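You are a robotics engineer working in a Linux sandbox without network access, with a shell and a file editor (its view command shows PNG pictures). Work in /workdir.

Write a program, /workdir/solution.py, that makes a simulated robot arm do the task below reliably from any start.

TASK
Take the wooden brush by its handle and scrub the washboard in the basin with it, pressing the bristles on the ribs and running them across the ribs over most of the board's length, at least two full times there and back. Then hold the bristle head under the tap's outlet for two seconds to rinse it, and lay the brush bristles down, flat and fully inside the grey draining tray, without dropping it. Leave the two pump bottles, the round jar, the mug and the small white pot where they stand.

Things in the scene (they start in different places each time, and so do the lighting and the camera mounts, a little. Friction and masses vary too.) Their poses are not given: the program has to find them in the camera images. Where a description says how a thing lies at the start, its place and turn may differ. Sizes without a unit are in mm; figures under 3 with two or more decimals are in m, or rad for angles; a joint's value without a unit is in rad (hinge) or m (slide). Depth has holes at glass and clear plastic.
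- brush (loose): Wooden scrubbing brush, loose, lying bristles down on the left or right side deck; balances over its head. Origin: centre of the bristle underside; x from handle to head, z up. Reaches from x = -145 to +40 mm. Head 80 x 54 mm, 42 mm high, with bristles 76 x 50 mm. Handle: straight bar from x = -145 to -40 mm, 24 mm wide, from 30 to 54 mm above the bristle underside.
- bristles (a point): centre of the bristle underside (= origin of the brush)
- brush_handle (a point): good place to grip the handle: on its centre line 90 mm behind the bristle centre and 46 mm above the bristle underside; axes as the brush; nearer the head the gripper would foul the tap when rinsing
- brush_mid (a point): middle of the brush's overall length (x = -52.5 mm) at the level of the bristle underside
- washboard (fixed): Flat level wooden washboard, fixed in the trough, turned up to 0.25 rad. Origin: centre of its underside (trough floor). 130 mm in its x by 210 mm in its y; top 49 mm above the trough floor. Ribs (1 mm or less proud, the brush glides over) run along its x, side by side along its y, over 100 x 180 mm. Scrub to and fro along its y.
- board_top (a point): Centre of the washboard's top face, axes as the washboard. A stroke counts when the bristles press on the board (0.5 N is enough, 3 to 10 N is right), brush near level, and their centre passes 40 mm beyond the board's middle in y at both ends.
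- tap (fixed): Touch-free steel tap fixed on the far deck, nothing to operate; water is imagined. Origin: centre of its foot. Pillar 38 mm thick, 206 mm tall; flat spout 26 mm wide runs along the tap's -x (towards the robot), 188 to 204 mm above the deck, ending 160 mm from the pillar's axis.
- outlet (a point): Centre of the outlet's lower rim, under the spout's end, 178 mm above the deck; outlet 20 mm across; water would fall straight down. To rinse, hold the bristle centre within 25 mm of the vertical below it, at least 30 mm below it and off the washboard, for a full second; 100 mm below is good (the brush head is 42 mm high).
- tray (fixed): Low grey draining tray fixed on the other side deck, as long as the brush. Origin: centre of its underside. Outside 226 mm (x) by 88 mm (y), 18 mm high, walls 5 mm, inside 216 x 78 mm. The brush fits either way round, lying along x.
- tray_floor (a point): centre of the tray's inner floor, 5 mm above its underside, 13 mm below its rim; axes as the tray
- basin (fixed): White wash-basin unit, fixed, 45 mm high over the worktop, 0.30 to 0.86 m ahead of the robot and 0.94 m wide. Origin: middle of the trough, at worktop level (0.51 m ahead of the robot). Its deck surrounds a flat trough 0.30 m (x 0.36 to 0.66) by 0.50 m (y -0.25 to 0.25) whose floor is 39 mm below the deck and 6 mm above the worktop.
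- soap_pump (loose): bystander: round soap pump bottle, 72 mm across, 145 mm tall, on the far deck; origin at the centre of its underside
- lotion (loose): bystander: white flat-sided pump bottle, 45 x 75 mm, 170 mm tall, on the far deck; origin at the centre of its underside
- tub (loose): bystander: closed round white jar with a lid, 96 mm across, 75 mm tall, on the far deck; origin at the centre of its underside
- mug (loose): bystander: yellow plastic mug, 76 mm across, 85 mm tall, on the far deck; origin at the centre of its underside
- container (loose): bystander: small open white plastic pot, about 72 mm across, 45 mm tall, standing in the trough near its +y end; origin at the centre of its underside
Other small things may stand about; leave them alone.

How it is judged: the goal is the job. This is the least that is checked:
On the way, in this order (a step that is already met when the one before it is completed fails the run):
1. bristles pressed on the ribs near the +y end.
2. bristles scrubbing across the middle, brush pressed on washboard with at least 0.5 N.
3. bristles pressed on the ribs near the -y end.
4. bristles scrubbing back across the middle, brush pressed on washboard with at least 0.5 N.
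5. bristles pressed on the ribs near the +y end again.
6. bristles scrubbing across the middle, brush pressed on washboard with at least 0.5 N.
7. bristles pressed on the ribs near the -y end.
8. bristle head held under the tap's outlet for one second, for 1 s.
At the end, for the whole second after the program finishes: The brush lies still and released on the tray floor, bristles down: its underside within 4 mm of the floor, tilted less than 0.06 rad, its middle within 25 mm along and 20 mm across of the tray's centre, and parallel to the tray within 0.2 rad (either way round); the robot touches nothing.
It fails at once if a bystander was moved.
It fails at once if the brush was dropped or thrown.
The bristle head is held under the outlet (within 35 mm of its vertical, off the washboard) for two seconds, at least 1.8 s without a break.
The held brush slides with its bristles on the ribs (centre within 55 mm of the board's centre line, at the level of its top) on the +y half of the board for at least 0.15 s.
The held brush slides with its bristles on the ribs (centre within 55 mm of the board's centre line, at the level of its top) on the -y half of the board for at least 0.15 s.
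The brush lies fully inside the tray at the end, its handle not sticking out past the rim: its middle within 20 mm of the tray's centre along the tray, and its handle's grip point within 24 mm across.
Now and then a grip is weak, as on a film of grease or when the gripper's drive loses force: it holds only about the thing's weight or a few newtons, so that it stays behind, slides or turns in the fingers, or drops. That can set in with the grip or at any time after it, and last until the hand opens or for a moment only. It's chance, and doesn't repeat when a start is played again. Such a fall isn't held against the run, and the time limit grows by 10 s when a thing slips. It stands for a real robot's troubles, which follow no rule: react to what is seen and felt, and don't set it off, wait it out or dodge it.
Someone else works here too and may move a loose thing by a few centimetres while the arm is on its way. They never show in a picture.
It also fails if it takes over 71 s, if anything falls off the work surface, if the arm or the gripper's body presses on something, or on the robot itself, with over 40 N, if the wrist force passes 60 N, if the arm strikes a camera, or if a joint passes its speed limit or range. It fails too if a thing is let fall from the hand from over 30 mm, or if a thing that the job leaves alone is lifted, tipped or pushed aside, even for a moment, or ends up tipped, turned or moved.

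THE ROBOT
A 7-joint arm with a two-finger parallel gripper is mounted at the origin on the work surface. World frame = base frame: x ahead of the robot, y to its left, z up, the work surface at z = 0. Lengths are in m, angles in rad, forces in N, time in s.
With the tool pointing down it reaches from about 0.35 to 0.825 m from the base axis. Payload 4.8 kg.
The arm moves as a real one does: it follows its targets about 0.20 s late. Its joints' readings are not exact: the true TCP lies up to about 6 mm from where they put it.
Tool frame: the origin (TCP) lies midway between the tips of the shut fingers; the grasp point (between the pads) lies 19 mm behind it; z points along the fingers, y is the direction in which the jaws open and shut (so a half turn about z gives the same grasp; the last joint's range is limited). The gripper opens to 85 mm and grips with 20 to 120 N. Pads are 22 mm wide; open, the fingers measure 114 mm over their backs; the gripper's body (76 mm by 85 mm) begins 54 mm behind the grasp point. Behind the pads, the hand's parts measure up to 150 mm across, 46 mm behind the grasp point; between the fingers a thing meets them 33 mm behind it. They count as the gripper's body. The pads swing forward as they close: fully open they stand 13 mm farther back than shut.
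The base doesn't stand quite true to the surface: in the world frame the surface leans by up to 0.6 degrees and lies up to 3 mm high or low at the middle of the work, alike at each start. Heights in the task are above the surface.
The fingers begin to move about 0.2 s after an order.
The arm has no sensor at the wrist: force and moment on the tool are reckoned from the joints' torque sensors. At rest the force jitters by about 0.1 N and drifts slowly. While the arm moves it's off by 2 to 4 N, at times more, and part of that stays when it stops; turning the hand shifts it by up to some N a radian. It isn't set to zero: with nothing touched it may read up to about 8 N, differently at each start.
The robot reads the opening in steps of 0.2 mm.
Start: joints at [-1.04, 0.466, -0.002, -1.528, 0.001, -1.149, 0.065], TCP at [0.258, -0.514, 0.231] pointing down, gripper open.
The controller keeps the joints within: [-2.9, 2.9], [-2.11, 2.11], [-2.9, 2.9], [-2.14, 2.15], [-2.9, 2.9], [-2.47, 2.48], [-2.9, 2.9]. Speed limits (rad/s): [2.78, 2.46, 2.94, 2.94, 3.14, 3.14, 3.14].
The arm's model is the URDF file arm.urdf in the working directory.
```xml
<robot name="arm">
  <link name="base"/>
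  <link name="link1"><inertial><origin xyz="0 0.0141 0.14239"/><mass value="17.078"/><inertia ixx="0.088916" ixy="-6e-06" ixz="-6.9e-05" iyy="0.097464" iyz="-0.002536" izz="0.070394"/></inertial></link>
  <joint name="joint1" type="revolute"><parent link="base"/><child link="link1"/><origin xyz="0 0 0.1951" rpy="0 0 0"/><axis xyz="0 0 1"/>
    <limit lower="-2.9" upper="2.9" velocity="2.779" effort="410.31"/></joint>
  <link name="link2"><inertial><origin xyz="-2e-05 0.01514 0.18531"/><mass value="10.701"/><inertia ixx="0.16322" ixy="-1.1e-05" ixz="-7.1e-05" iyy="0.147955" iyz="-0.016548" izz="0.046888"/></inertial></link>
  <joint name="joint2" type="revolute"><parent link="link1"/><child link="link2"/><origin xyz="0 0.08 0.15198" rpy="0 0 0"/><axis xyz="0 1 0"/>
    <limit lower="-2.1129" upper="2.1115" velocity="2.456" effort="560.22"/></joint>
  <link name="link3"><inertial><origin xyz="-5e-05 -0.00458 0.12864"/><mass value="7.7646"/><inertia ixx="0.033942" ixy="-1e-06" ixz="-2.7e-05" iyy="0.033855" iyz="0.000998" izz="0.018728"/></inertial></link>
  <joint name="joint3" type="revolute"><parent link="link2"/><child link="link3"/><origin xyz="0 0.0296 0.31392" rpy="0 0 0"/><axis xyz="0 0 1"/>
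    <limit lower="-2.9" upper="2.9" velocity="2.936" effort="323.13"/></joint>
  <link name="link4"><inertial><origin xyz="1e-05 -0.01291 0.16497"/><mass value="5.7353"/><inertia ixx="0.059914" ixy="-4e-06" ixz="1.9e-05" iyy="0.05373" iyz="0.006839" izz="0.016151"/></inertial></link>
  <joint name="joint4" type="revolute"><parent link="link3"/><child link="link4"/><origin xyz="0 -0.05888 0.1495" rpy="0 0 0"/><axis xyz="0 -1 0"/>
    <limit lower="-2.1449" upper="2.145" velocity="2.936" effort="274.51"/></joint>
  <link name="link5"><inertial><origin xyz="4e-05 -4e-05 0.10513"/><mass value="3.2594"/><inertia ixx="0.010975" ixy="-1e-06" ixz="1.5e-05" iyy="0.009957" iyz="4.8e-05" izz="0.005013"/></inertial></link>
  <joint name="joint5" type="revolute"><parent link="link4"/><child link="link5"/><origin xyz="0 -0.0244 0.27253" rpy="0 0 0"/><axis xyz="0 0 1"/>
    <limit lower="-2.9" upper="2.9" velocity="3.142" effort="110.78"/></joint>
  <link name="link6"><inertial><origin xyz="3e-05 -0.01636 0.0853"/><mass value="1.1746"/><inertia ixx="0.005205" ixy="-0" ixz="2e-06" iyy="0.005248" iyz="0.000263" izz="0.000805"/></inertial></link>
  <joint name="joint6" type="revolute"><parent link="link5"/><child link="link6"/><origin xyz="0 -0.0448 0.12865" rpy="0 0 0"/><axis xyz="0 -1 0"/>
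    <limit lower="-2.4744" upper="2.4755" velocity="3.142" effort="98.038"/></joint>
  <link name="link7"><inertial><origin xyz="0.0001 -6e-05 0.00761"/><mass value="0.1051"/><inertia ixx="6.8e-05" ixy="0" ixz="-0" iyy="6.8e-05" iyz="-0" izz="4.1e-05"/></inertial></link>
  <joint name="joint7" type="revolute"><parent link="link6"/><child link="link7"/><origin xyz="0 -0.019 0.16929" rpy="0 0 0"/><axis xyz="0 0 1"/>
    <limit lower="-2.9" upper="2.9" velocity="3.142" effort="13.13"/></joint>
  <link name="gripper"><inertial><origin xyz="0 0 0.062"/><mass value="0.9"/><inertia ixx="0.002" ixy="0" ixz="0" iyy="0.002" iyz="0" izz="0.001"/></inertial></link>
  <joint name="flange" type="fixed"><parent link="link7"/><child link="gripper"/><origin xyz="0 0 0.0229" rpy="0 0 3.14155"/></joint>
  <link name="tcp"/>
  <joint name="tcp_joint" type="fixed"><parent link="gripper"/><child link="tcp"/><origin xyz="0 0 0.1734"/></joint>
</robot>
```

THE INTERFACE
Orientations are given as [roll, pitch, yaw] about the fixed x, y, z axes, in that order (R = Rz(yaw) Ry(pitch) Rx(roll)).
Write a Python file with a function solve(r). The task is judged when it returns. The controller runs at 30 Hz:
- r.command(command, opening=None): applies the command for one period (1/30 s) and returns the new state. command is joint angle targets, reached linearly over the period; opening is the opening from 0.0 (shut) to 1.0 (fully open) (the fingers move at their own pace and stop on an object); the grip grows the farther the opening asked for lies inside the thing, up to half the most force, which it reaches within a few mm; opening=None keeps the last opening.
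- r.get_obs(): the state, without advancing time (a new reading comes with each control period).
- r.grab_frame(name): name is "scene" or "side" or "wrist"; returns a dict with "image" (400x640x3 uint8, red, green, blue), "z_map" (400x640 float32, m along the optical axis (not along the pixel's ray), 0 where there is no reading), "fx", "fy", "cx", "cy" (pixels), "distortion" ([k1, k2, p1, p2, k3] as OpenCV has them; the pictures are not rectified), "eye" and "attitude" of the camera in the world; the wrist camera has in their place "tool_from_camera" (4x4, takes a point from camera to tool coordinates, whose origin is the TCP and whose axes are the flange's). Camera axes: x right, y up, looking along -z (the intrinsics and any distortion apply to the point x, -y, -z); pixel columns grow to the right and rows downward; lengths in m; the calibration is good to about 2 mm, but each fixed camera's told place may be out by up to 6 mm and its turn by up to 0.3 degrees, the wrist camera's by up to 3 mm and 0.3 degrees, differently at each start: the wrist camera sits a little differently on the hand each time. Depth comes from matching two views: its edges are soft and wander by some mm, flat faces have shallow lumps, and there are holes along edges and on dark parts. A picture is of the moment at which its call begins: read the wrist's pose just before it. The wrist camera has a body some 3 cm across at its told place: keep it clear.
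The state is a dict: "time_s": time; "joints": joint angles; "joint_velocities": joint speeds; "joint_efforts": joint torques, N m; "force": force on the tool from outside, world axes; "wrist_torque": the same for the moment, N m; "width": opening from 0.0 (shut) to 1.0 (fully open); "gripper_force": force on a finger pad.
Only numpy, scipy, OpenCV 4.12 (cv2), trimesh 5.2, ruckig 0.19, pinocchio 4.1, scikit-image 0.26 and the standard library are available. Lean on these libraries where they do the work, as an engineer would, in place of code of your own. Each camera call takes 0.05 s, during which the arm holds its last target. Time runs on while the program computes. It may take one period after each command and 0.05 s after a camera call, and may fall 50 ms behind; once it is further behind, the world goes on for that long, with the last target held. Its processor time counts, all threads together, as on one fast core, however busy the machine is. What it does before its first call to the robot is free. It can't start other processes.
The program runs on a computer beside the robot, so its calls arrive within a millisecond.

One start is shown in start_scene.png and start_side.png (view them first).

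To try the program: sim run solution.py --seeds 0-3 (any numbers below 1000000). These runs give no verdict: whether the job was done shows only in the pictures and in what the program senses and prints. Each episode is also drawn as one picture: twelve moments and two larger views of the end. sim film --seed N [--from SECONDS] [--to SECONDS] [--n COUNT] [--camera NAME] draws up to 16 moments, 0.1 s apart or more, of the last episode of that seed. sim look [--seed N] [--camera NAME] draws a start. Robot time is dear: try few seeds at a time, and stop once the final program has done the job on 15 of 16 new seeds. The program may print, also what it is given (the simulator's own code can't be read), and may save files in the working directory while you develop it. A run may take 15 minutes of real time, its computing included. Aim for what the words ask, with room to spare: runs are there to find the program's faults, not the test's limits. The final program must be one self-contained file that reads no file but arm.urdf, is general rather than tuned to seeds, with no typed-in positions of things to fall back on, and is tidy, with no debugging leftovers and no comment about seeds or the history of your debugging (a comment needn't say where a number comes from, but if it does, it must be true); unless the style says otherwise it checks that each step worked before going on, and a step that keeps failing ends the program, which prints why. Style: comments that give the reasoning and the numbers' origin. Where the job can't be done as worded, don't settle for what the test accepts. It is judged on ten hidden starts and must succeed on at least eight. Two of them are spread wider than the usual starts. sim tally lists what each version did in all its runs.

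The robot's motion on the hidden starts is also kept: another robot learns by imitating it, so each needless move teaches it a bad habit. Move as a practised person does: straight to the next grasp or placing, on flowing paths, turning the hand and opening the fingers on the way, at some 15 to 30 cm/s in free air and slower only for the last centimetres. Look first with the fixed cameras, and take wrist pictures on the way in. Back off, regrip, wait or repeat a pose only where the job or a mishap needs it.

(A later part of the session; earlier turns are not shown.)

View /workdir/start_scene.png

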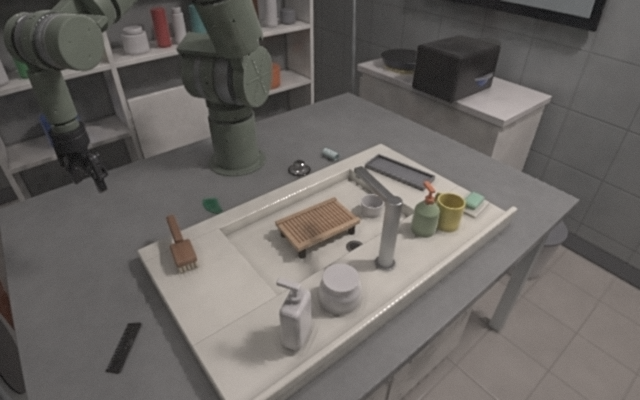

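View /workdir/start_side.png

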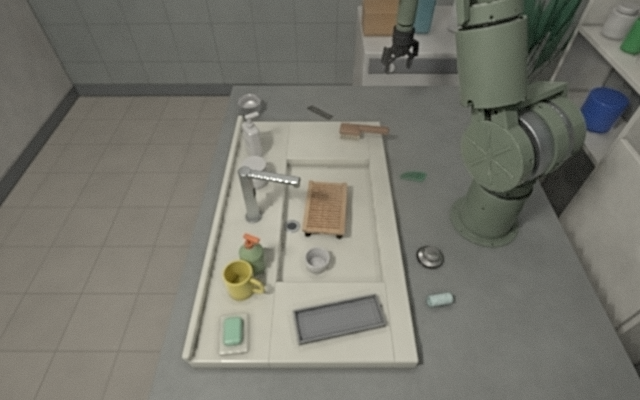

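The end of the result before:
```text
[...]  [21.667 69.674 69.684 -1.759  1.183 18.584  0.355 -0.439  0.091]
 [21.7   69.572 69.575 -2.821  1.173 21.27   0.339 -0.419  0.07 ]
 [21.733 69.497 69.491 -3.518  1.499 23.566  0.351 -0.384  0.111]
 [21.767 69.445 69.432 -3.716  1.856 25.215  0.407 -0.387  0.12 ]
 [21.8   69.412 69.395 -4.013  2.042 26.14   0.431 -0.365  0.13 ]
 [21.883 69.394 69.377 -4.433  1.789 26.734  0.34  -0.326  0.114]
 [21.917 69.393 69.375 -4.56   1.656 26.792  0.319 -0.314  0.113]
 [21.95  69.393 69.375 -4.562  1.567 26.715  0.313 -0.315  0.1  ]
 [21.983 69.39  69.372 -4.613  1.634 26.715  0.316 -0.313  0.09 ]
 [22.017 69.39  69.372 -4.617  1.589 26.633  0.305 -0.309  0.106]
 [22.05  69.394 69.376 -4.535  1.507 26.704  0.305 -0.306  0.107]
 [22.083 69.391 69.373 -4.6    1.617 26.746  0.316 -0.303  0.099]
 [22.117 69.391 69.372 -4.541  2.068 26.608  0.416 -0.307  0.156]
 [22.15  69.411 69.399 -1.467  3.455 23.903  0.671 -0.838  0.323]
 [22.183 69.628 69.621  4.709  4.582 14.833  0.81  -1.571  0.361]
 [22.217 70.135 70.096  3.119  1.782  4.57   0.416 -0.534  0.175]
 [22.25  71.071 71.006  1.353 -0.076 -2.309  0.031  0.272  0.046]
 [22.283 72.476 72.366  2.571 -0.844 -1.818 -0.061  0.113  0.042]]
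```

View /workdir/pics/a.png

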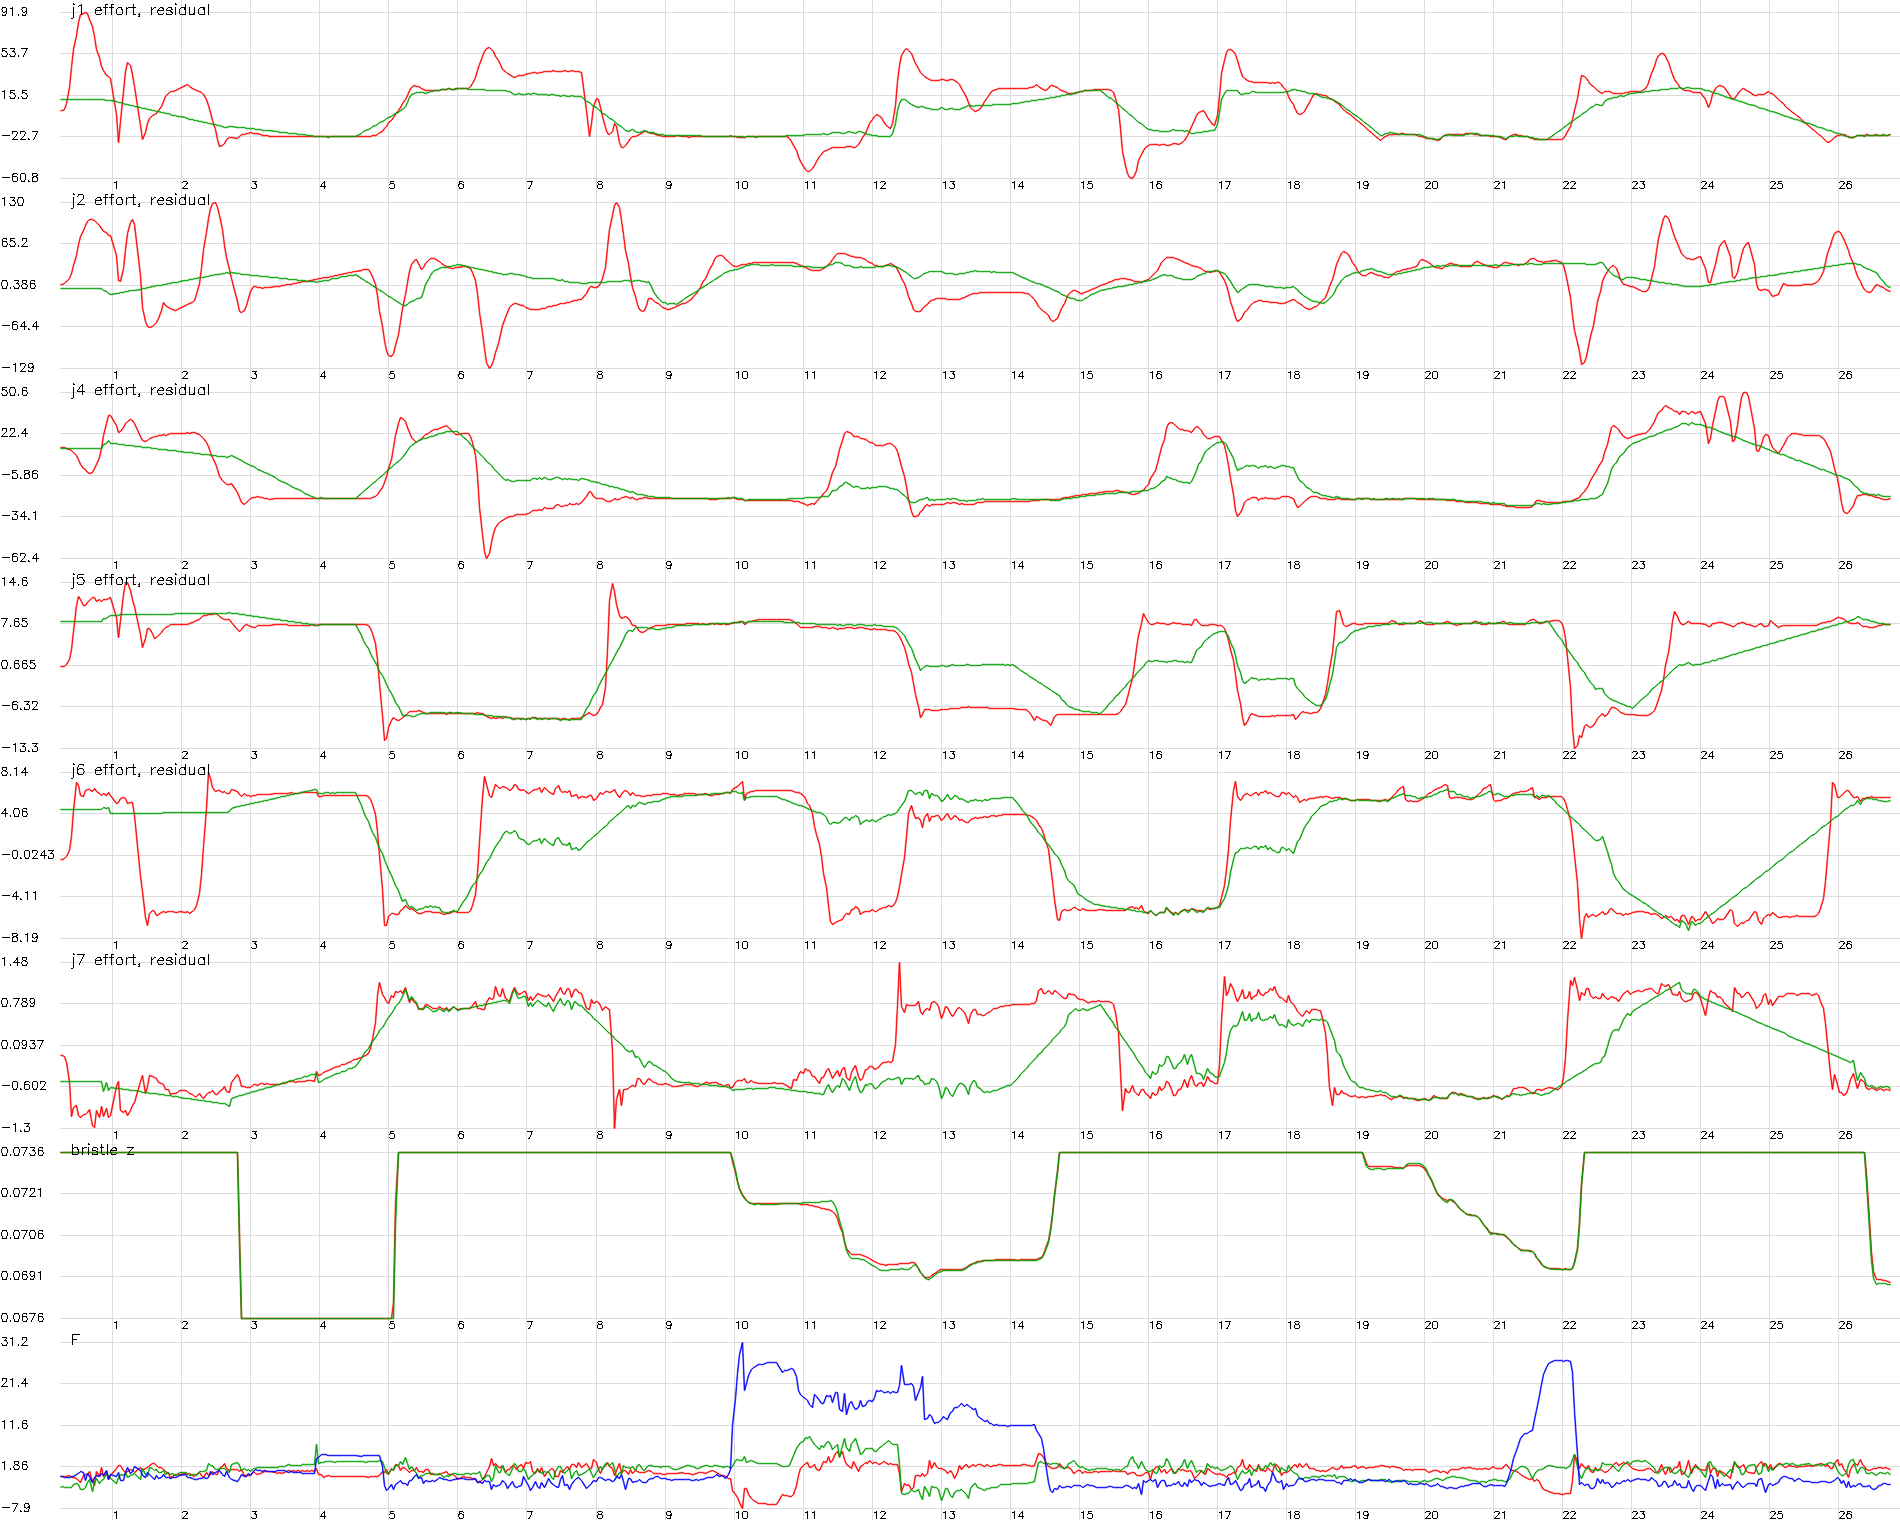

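```bash
cd /workdir; python - <<'E'
s=open('dev/m1.py').read()
i=s.index("    at=lambda y,z")
s=s[:i]+'''    def at(y,z,p=0,rl=0):return Bd@pose((0,y,z),(rl,p,0))@G
    for p,lim in((.06,7),(-.06,9)):
        a.go(at(-.065,.05,p),.25);a.go(at(-.065,.015,p),.12);a.run();a.wait(.4);a.look()
        f0=a.state['force'][2];z=.015
        while a.state['force'][2]-f0<lim and z>.003:
            z-=.00007;a.go(at(-.065,z,p),1,DT);a.step()
        a.wait(.5);print('z',z,a.state['force'][2]-f0)
        if p>0:
            for y in(.065,-.065):
                a.go(at(y,z,p),.13,.4);a.run()
            a.look()
    a.go(at(-.065,.03),.1);a.run()
'''
s=s.replace("a.run(.5);a.look();a.run(.2);a.look();","").replace("a.wait(1.2);a.look()","a.wait(.8)").replace("a.run();a.wait(.6);a.look()\n","\n",1)
open('dev/m2.py','w').write(s)
E
cat dev/p1.py dev/m2.py dev/rec.py > dev/exp2.py; sim run dev/exp2.py --seeds 1; cp data/exp.pkl data/exp2.pkl
cat > dev/a4.py <<'E'
import pickle,sys,numpy as np,pinocchio as pin,cv2
from plot import plot
log,fr=pickle.load(open(sys.argv[1],'rb'))
m=pin.buildModelFromUrdf('arm.urdf');d=m.createData();f=m.getFrameId('tcp')
g=lambda k:np.array([l[2][k] for l in log]);t=g('time_s');C=np.array([l[0] for l in log]);Q=g('joints')
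def z(q):
    pin.framesForwardKinematics(m,d,q);T=d.oMf[f].homogeneous;return [1e3*((T@[x,0,.02,1])[2]-(x-.09)*.1) for x in(.052,.128)]
k=t>float(sys.argv[2]);Z=np.array([z(q)+z(c) for q,c in zip(Q,C)])[k]
plot(t[k],[('z rear,front, cmd',Z.clip(0,Z.min()+7)),('F',g('force')[k]),('M',g('wrist_torque')[k])],'pics/a.png',H=350)
E
python dev/a4.py data/exp2.pkl 6
```

View /workdir/pics/a.png

```text
seed 1: ran (19.87 s, 0.1 s of it while the program computed)
  peaks (forces smoothed over 0.04 s; joint_speed as a share of its limit): {'wrist_N': 15.87, 'joint_speed': 0.39}
  printed:
    [ 0.51149611 -0.43826866  0.03775625] [ 0.          0.         -0.28282855] [ 0.47    -0.086   -0.09375] [ 0.594  0.292 -0.05 ]
    [ 0.5180598  -0.43514568  0.04549799] [ 0.          0.         -0.21110191] 1.0
    z 0.009609999999999952 8.772813425022392
    z 0.009119999999999948 16.572144376223473
seed 1 drawn, picture: /workdir/pics/film_14_1.png
1 run
```

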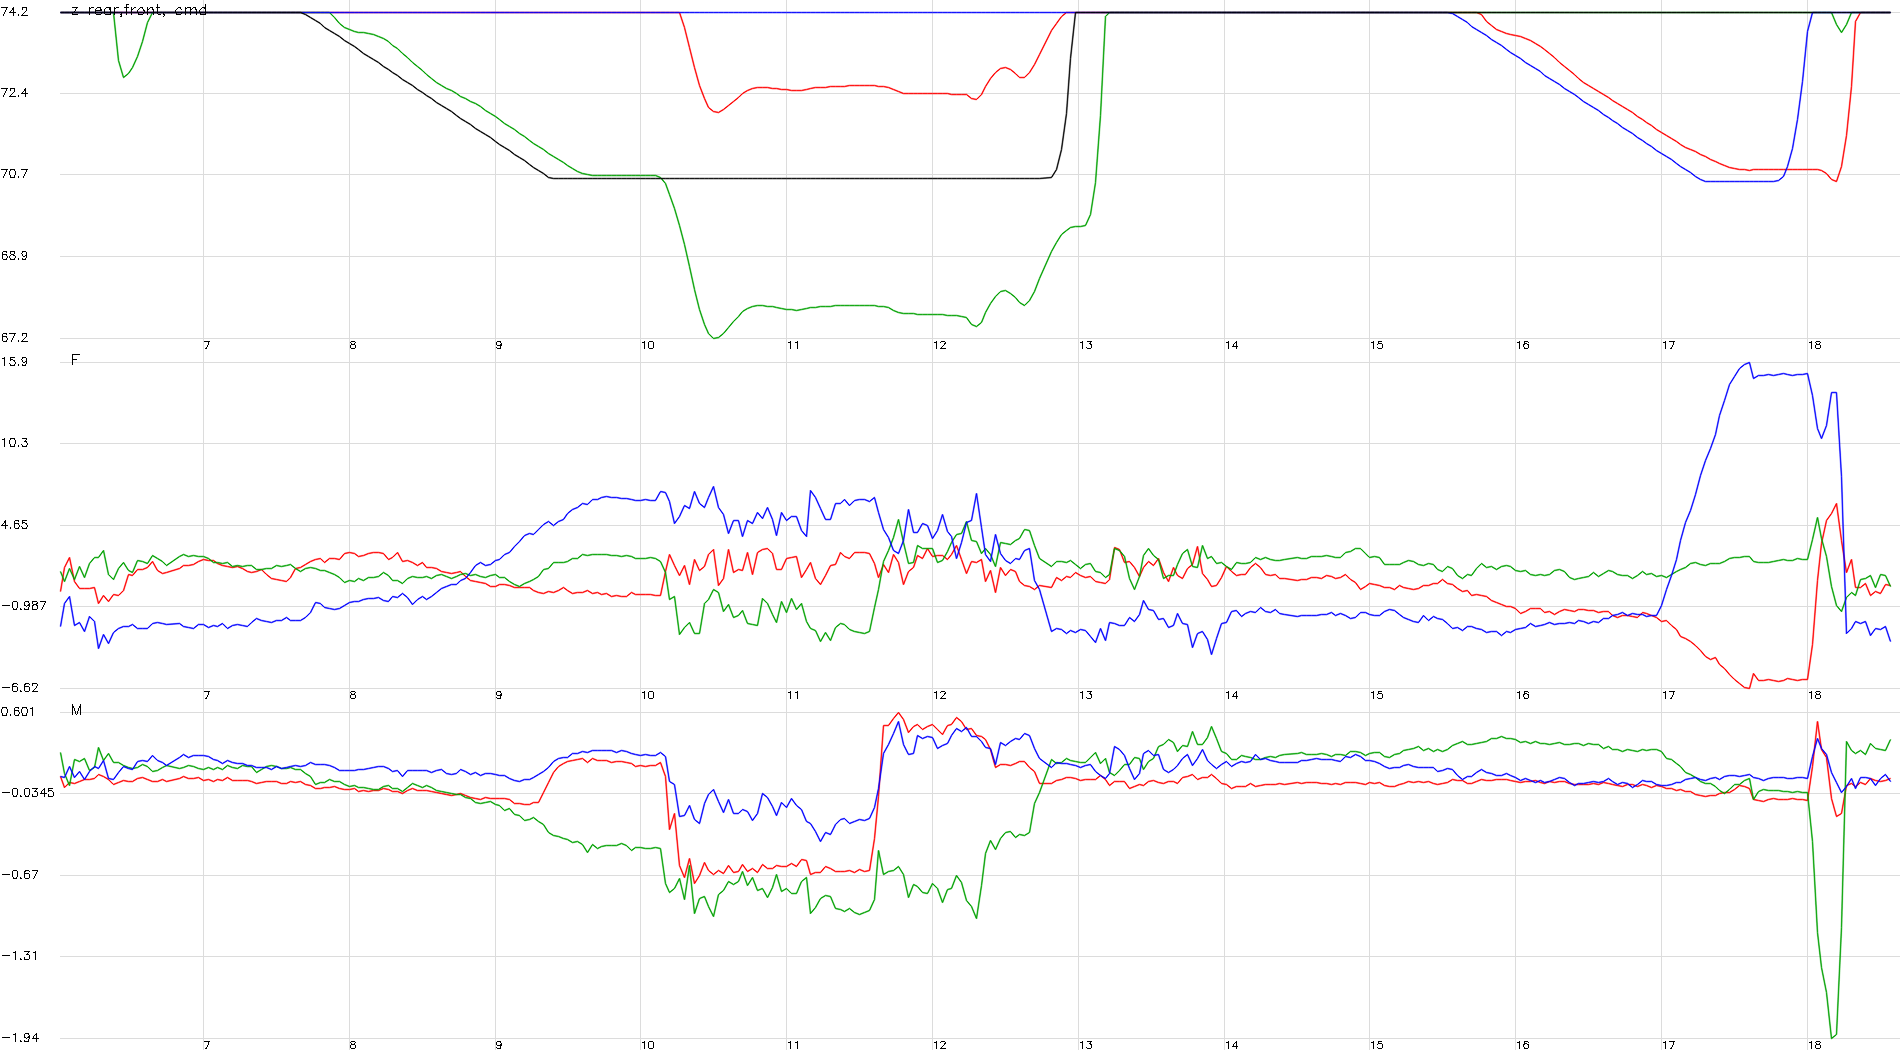

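```bash
cd /workdir; cat > dev/a5.py <<'E'
import pickle,sys,numpy as np,pinocchio as pin
from scipy.optimize import least_squares
from scipy.signal import lfilter
from plot import plot
np.set_printoptions(precision=4,suppress=True,linewidth=200)
m=pin.buildModelFromUrdf('arm.urdf');d=m.createData()
def load(fn):
    log,fr=pickle.load(open(fn,'rb'))
    g=lambda k:np.array([l[2][k] for l in log]);t=g('time_s');C=np.array([l[0] for l in log]);Q=g('joints');V=g('joint_velocities')
    E=g('joint_efforts')-np.array([pin.computeGeneralizedGravity(m,d,q).copy() for q in Q])
    tt=np.arange(t[0]-.1,t[-1],.002)
    tk=np.c_[t-1/30+1e-6,t].ravel();Ck=np.stack([np.vstack([C[:1],C[:-1]]),C],1).reshape(-1,7)
    return dict(t=t,Q=Q,V=V,E=E,F=g('force'),tt=tt,C=np.stack([np.interp(tt,tk,Ck[:,j]) for j in range(7)],1))
def ref(L,j,dl,t1,t2):
    x=L['C'][:,j]-L['C'][0,j]
    for ta in(t1,t2):
        a=np.exp(-.002/abs(ta));x=lfilter([1-a],[1,-a],x)
    return [np.interp(L['t']-dl,L['tt'],y) for y in(x+L['C'][0,j],np.gradient(x,.002))]
Ls=[load('data/exp1.pkl'),load('data/exp2.pkl')];win=[(10.2,14.4),(10.0,12.5)]
rows=[]
for j in(0,1,3,4,5,6):
    def res(p,full=False):
        R=[]
        for L,w in zip(Ls,win):
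            k=(L['t']>w[0])&(L['t']<w[1]);r,v=ref(L,j,*p)
            A=np.c_[r-L['Q'][:,j],v,-L['V'][:,j]];R.append((A[k]-A[k].mean(0),L['E'][k,j]-L['E'][k,j].mean()))
        A=np.vstack([x[0] for x in R]);b=np.concatenate([x[1] for x in R]);co=np.linalg.lstsq(A,b,rcond=None)[0]
        return co if full else b-A@co
    s=least_squares(res,[.06,.1,.02],bounds=([0,.002,.002],[.3,.3,.3]));co=res(s.x,1);print(j+1,s.x,co,s.fun.std())
    L=Ls[int(sys.argv[1])];r,v=ref(L,j,*s.x)
    rows.append(('j%d effort, integ'%(j+1),np.c_[L['E'][:,j],L['E'][:,j]-np.c_[r-L['Q'][:,j],v,-L['V'][:,j]]@co]))
rows.append(('F',L['F']));plot(L['t'],rows,'pics/a.png')
E
python dev/a5.py 1
```

View /workdir/pics/a.png

```text
1 [0.066  0.0812 0.0023] [5860.1211  195.7087  459.078 ] 1.9254993463930334
2 [0.0847 0.1189 0.0025] [8110.1319  705.5149  630.2895] 0.9479851614361035
4 [0.0389 0.0789 0.0789] [3968.9747  191.1624  182.0006] 0.570629584171915
5 [0.036  0.103  0.0339] [1593.2635    6.1833   40.8041] 0.10312316576519535
6 [0.073  0.1193 0.0576] [1358.6334  108.3476   29.7975] 0.18804081576219497
7 [0.008  0.0946 0.0614] [420.323  -12.1768   0.6049] 0.09808606439128888
```

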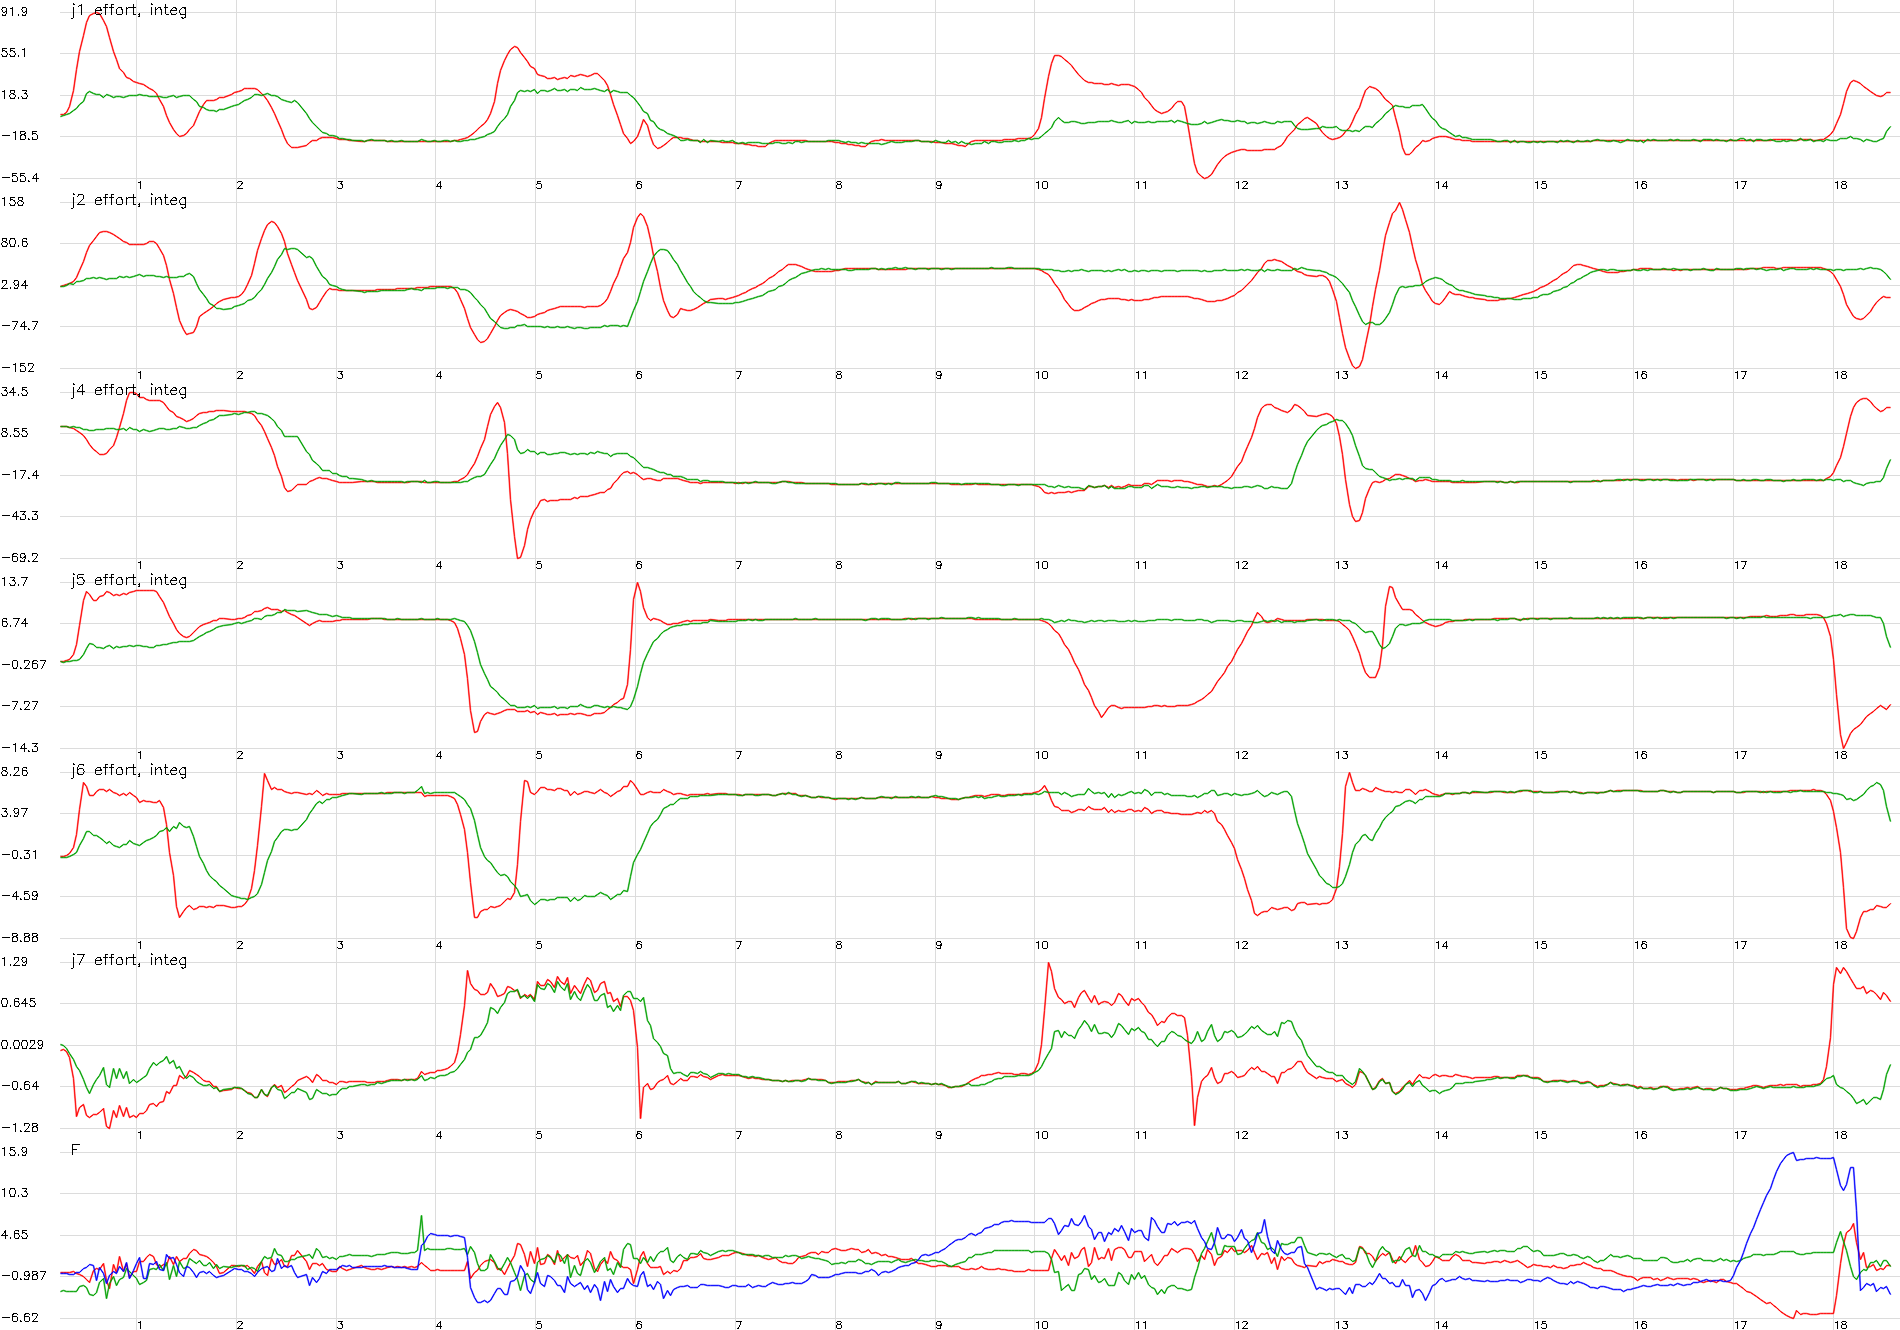

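```bash
cd /workdir; cat > dev/t2.py <<'E'
from p1 import *
import p1,pickle,glob,time
np.set_printoptions(precision=4,suppress=True,linewidth=170)
m=pin.buildModelFromUrdf('arm.urdf');d=m.createData();f=m.getFrameId('tcp')
log,fr=pickle.load(open('data/exp1.pkl','rb'))
vs=[View(x[2]) for x in fr[:2]]
for v in vs:v.fit_deck(v.points(3))
deck=np.mean([v.deck for v in vs],0);print(deck)
HT=pose((0,0,-.019),(np.pi,0,0));G=pose((-.09,0,.044),(0,-.1,0))
Bd=pose([.47,-.086,0],(0,0,-.094));B0=pose([.518,-.436,.045],(0,0,-.21))
for n,o,F in fr[2:]:
    pin.framesForwardKinematics(m,d,o['joints']);T=d.oMf[f].homogeneous;v=View(F,T);v.deck=deck;H=T@np.linalg.inv(HT)
    t0=time.process_time();p=v.points(4,True);h=v.height(p);lb=apply(np.linalg.inv(Bd),p)
    onb=(box_distance(lb[:,:2],np.array(BOARD_SIZE)/2)<.015)&(h<.026)
    s='%.2f '%o['time_s']
    top=onb&(box_distance(lb[:,:2],np.array([.045,.085]))<0)
    if top.sum()>30:s+='board z %.4f (%d) '%(np.median(h[top])+deck@[.47,-.086,1],top.sum())
    p=p[~onb]
    if o['time_s']<4:
        B,sc=fit_brush(p,B0,[0,1,2,5],.0015);s+='brush %s %.3f %.2f'%(B[:3,3],rpy_of(B)[2],sc)
    else:
        B,sc=fit_brush(apply(np.linalg.inv(H),p),np.linalg.inv(G),[0,1,2,4],.0015);g=np.linalg.inv(B);s+='grip %s %.3f %.2f'%(g[:3,3],rpy_of(g)[1],sc)
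    s+=' n%d %.0fms'%(len(p),1e3*(time.process_time()-t0))
    if o['time_s']>23.9:
        t0=time.process_time()
        p=v.points(4);h=v.height(p);k=(abs(h)<.012)&(p[:,1]>.25)&(p[:,1]<.46)&(p[:,0]>.4)&(p[:,0]<.75)&(box_distance(p[:,:2]-[.594,.292],np.array([.125,.06]))>0)
        v.deck=deck+[0,0,np.median(h[k])]
        s+=' tray %s %.2f'%find_tray([v],(.44,.75,.19,.39),np.array([-.11,-.05,.01]))+' dz %.4f %.0fms y %.3f'%(np.median(h[k]),1e3*(time.process_time()-t0),H[1,3])
    print(s)
# evidence maps
ims=[]
old=p1.match
def spy(e,*a):
    ims.append(cv2.resize(((e+1)*127).astype(np.uint8),(270,150)));return old(e,*a)
p1.match=spy
for fn in sorted(glob.glob('data/cap_*.pkl')):
    c=pickle.load(open(fn,'rb'));vs=[View(c[n]) for n in('scene','side')]
    for v in vs:v.fit_deck(v.points(3))
    ar=(.26,.8,.21,.51) if int(fn[-6:-4]) in(0,1,2,6,9) else (.26,.8,-.51,-.21)
    for v in vs:find_tray([v],ar,[0,.01])
    for v in vs:find_board([v])
cv2.imwrite('pics/e.png',np.vstack([np.hstack(ims[i:i+8]) for i in range(0,48,8)]))
E
OMP_NUM_THREADS=1 python dev/t2.py
```

View /workdir/pics/e.png

```text
[-0.0072  0.0054  0.0431]
0.97 board z 0.0563 (363) brush [ 0.5183 -0.4307  0.0456] -0.153 1.00 n400 8ms
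1.32 board z 0.0556 (344) brush [ 0.5191 -0.4334  0.0455] -0.182 1.00 n522 5ms
1.97 board z 0.0553 (339) brush [ 0.5187 -0.436   0.0455] -0.210 1.00 n608 5ms
2.72 board z 0.0548 (72) brush [ 0.5186 -0.4367  0.0452] -0.183 1.00 n993 4ms
3.27 brush [ 0.5182 -0.4372  0.0449] -0.150 1.00 n1388 4ms
4.52 grip [-0.0906  0.0009  0.0452] -0.100 1.00 n1433 5ms
6.00 board z 0.0551 (181) grip [-0.0903  0.001   0.0453] -0.109 1.00 n1428 5ms
7.78 board z 0.0588 (808) grip [-0.09    0.0016  0.0452] -0.109 0.99 n1452 6ms
9.17 board z 0.0594 (1695) grip [-0.0901  0.001   0.0451] -0.110 0.99 n1439 6ms
10.62 board z 0.0594 (1763) grip [-0.0908  0.0017  0.0448] -0.070 0.98 n1511 6ms
14.03 board z 0.0593 (1700) grip [-0.0904  0.0037  0.0444] -0.037 0.99 n1605 8ms
15.32 board z 0.0594 (1576) grip [-0.0898  0.0007  0.0448] -0.045 0.99 n1604 6ms
21.80 board z 0.0594 (1769) grip [-0.0903 -0.0004  0.0448] -0.027 0.99 n1620 7ms
23.02 board z 0.0596 (1036) grip [-0.0905 -0.0003  0.0448] -0.046 1.00 n1610 7ms
24.00 board z 0.0589 (1259) grip [-0.0908  0.0029  0.0447] -0.049 1.00 n1583 7ms tray [ 0.618  0.384 -0.11 ] 0.07 dz 0.0077 29ms y 0.104
24.35 board z 0.0583 (731) grip [-0.0915 -0.0025  0.0448] -0.046 1.00 n1562 9ms tray [ 0.594  0.298 -0.02 ] 0.12 dz 0.0082 27ms y 0.170
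24.70 board z 0.0574 (320) grip [-0.0901 -0.0012  0.0446] -0.049 1.00 n1570 6ms tray [ 0.676   0.226  -0.0575] 0.09 dz 0.0085 26ms y 0.235
25.05 board z 0.0566 (72) grip [-0.09   -0.0001  0.0448] -0.047 1.00 n1567 7ms tray [ 0.592  0.298 -0.035] 0.26 dz 0.0085 26ms y 0.287
25.50 board z 0.0565 (36) grip [-0.0902  0.0016  0.0447] -0.048 1.00 n1574 7ms tray [ 0.6    0.298 -0.05 ] 0.27 dz 0.0085 27ms y 0.295
26.75 grip [-0.0899  0.0031  0.0449] -0.045 1.00 n1582 7ms tray [ 0.624   0.298  -0.0425] 0.26 dz 0.0080 25ms y 0.294
```

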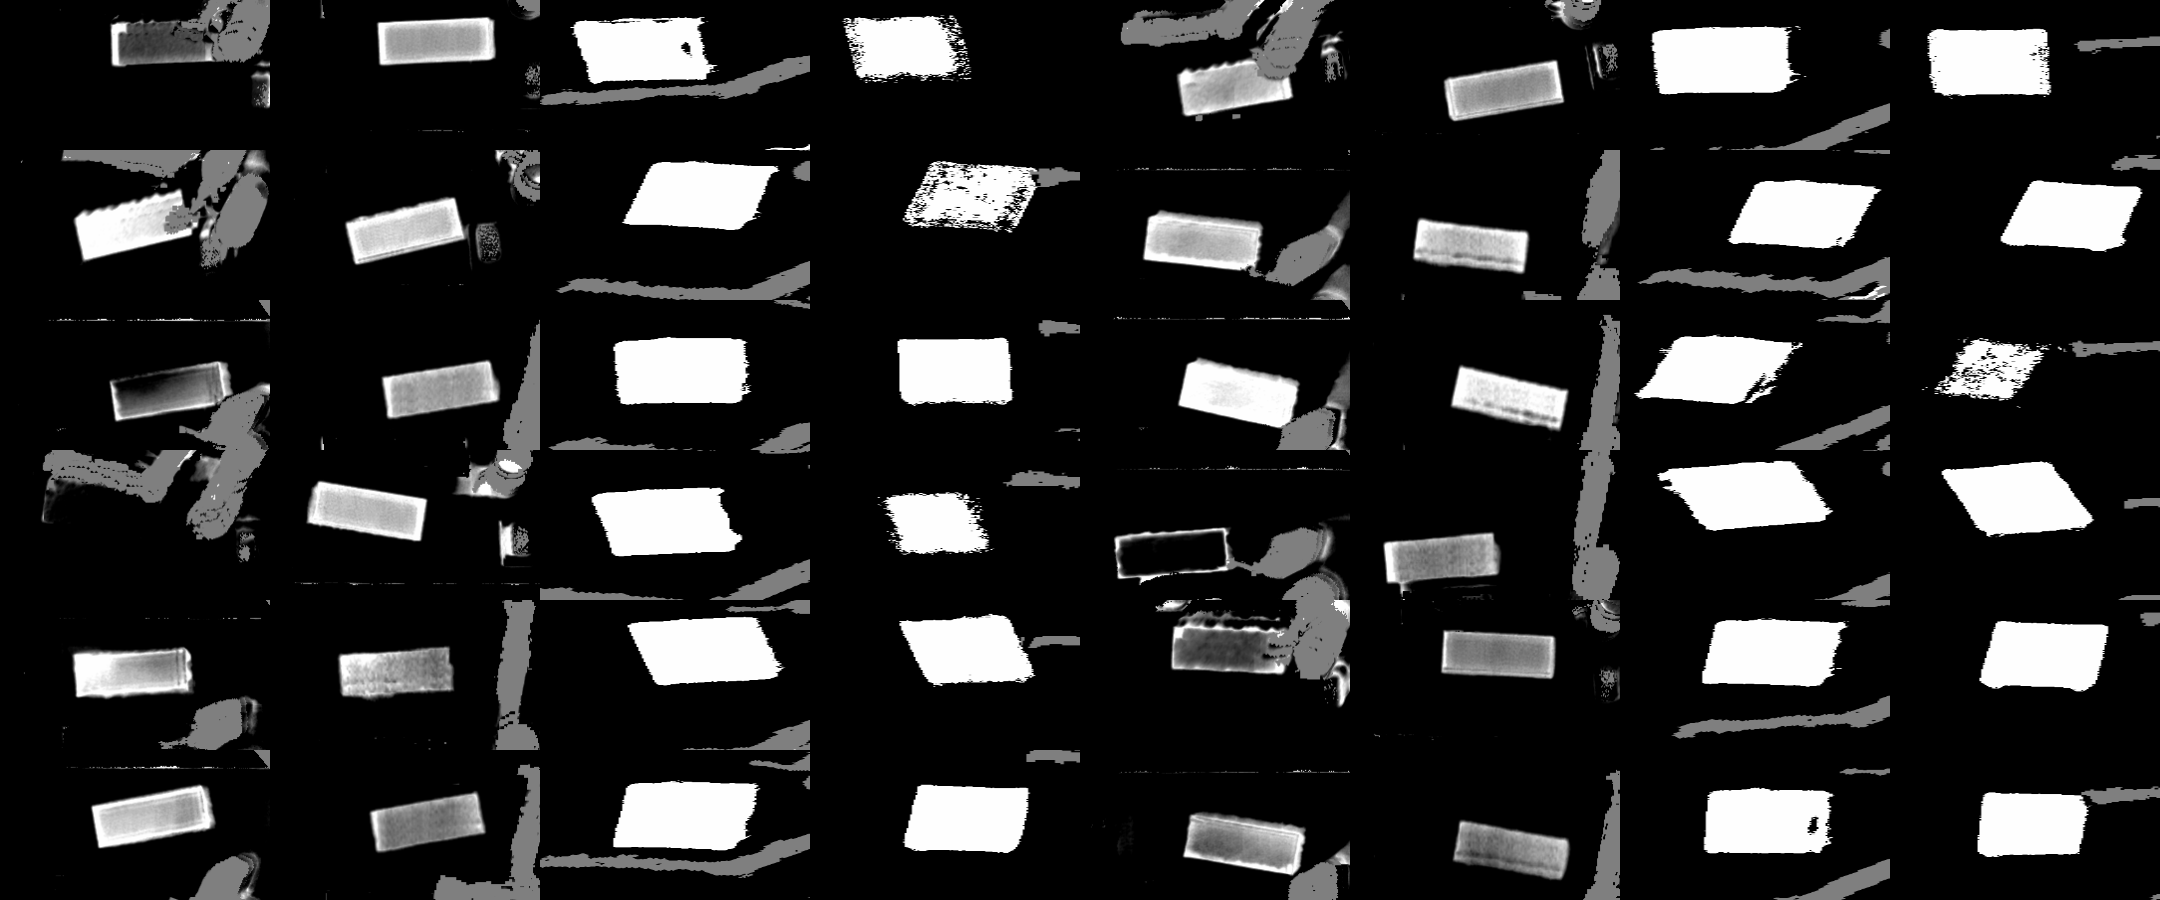

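```bash
cd /workdir; cat > dev/t3.py <<'E'
from p1 import *
import pickle
m=pin.buildModelFromUrdf('arm.urdf');d=m.createData();f=m.getFrameId('tcp')
log,fr=pickle.load(open('data/exp1.pkl','rb'));rows=[]
for n,o,F in fr[-6:-2]:
    pin.framesForwardKinematics(m,d,o['joints']);v=View(F,d.oMf[f].homogeneous);v.deck=np.array([-0.0072,0.0054,0.0513])
    rgb,ab=v.slice((.44,.75,.19,.39),.018)
    h=cv2.applyColorMap((np.clip((np.nan_to_num(ab,nan=-1)+.025)/.035,0,1)*255).astype(np.uint8),cv2.COLORMAP_TURBO)
    rows.append(cv2.resize(np.vstack([rgb[...,::-1],h]),None,fx=3,fy=3,interpolation=0))
cv2.imwrite('pics/e.png',np.hstack(rows))
E
python dev/t3.py
```

View /workdir/pics/e.png

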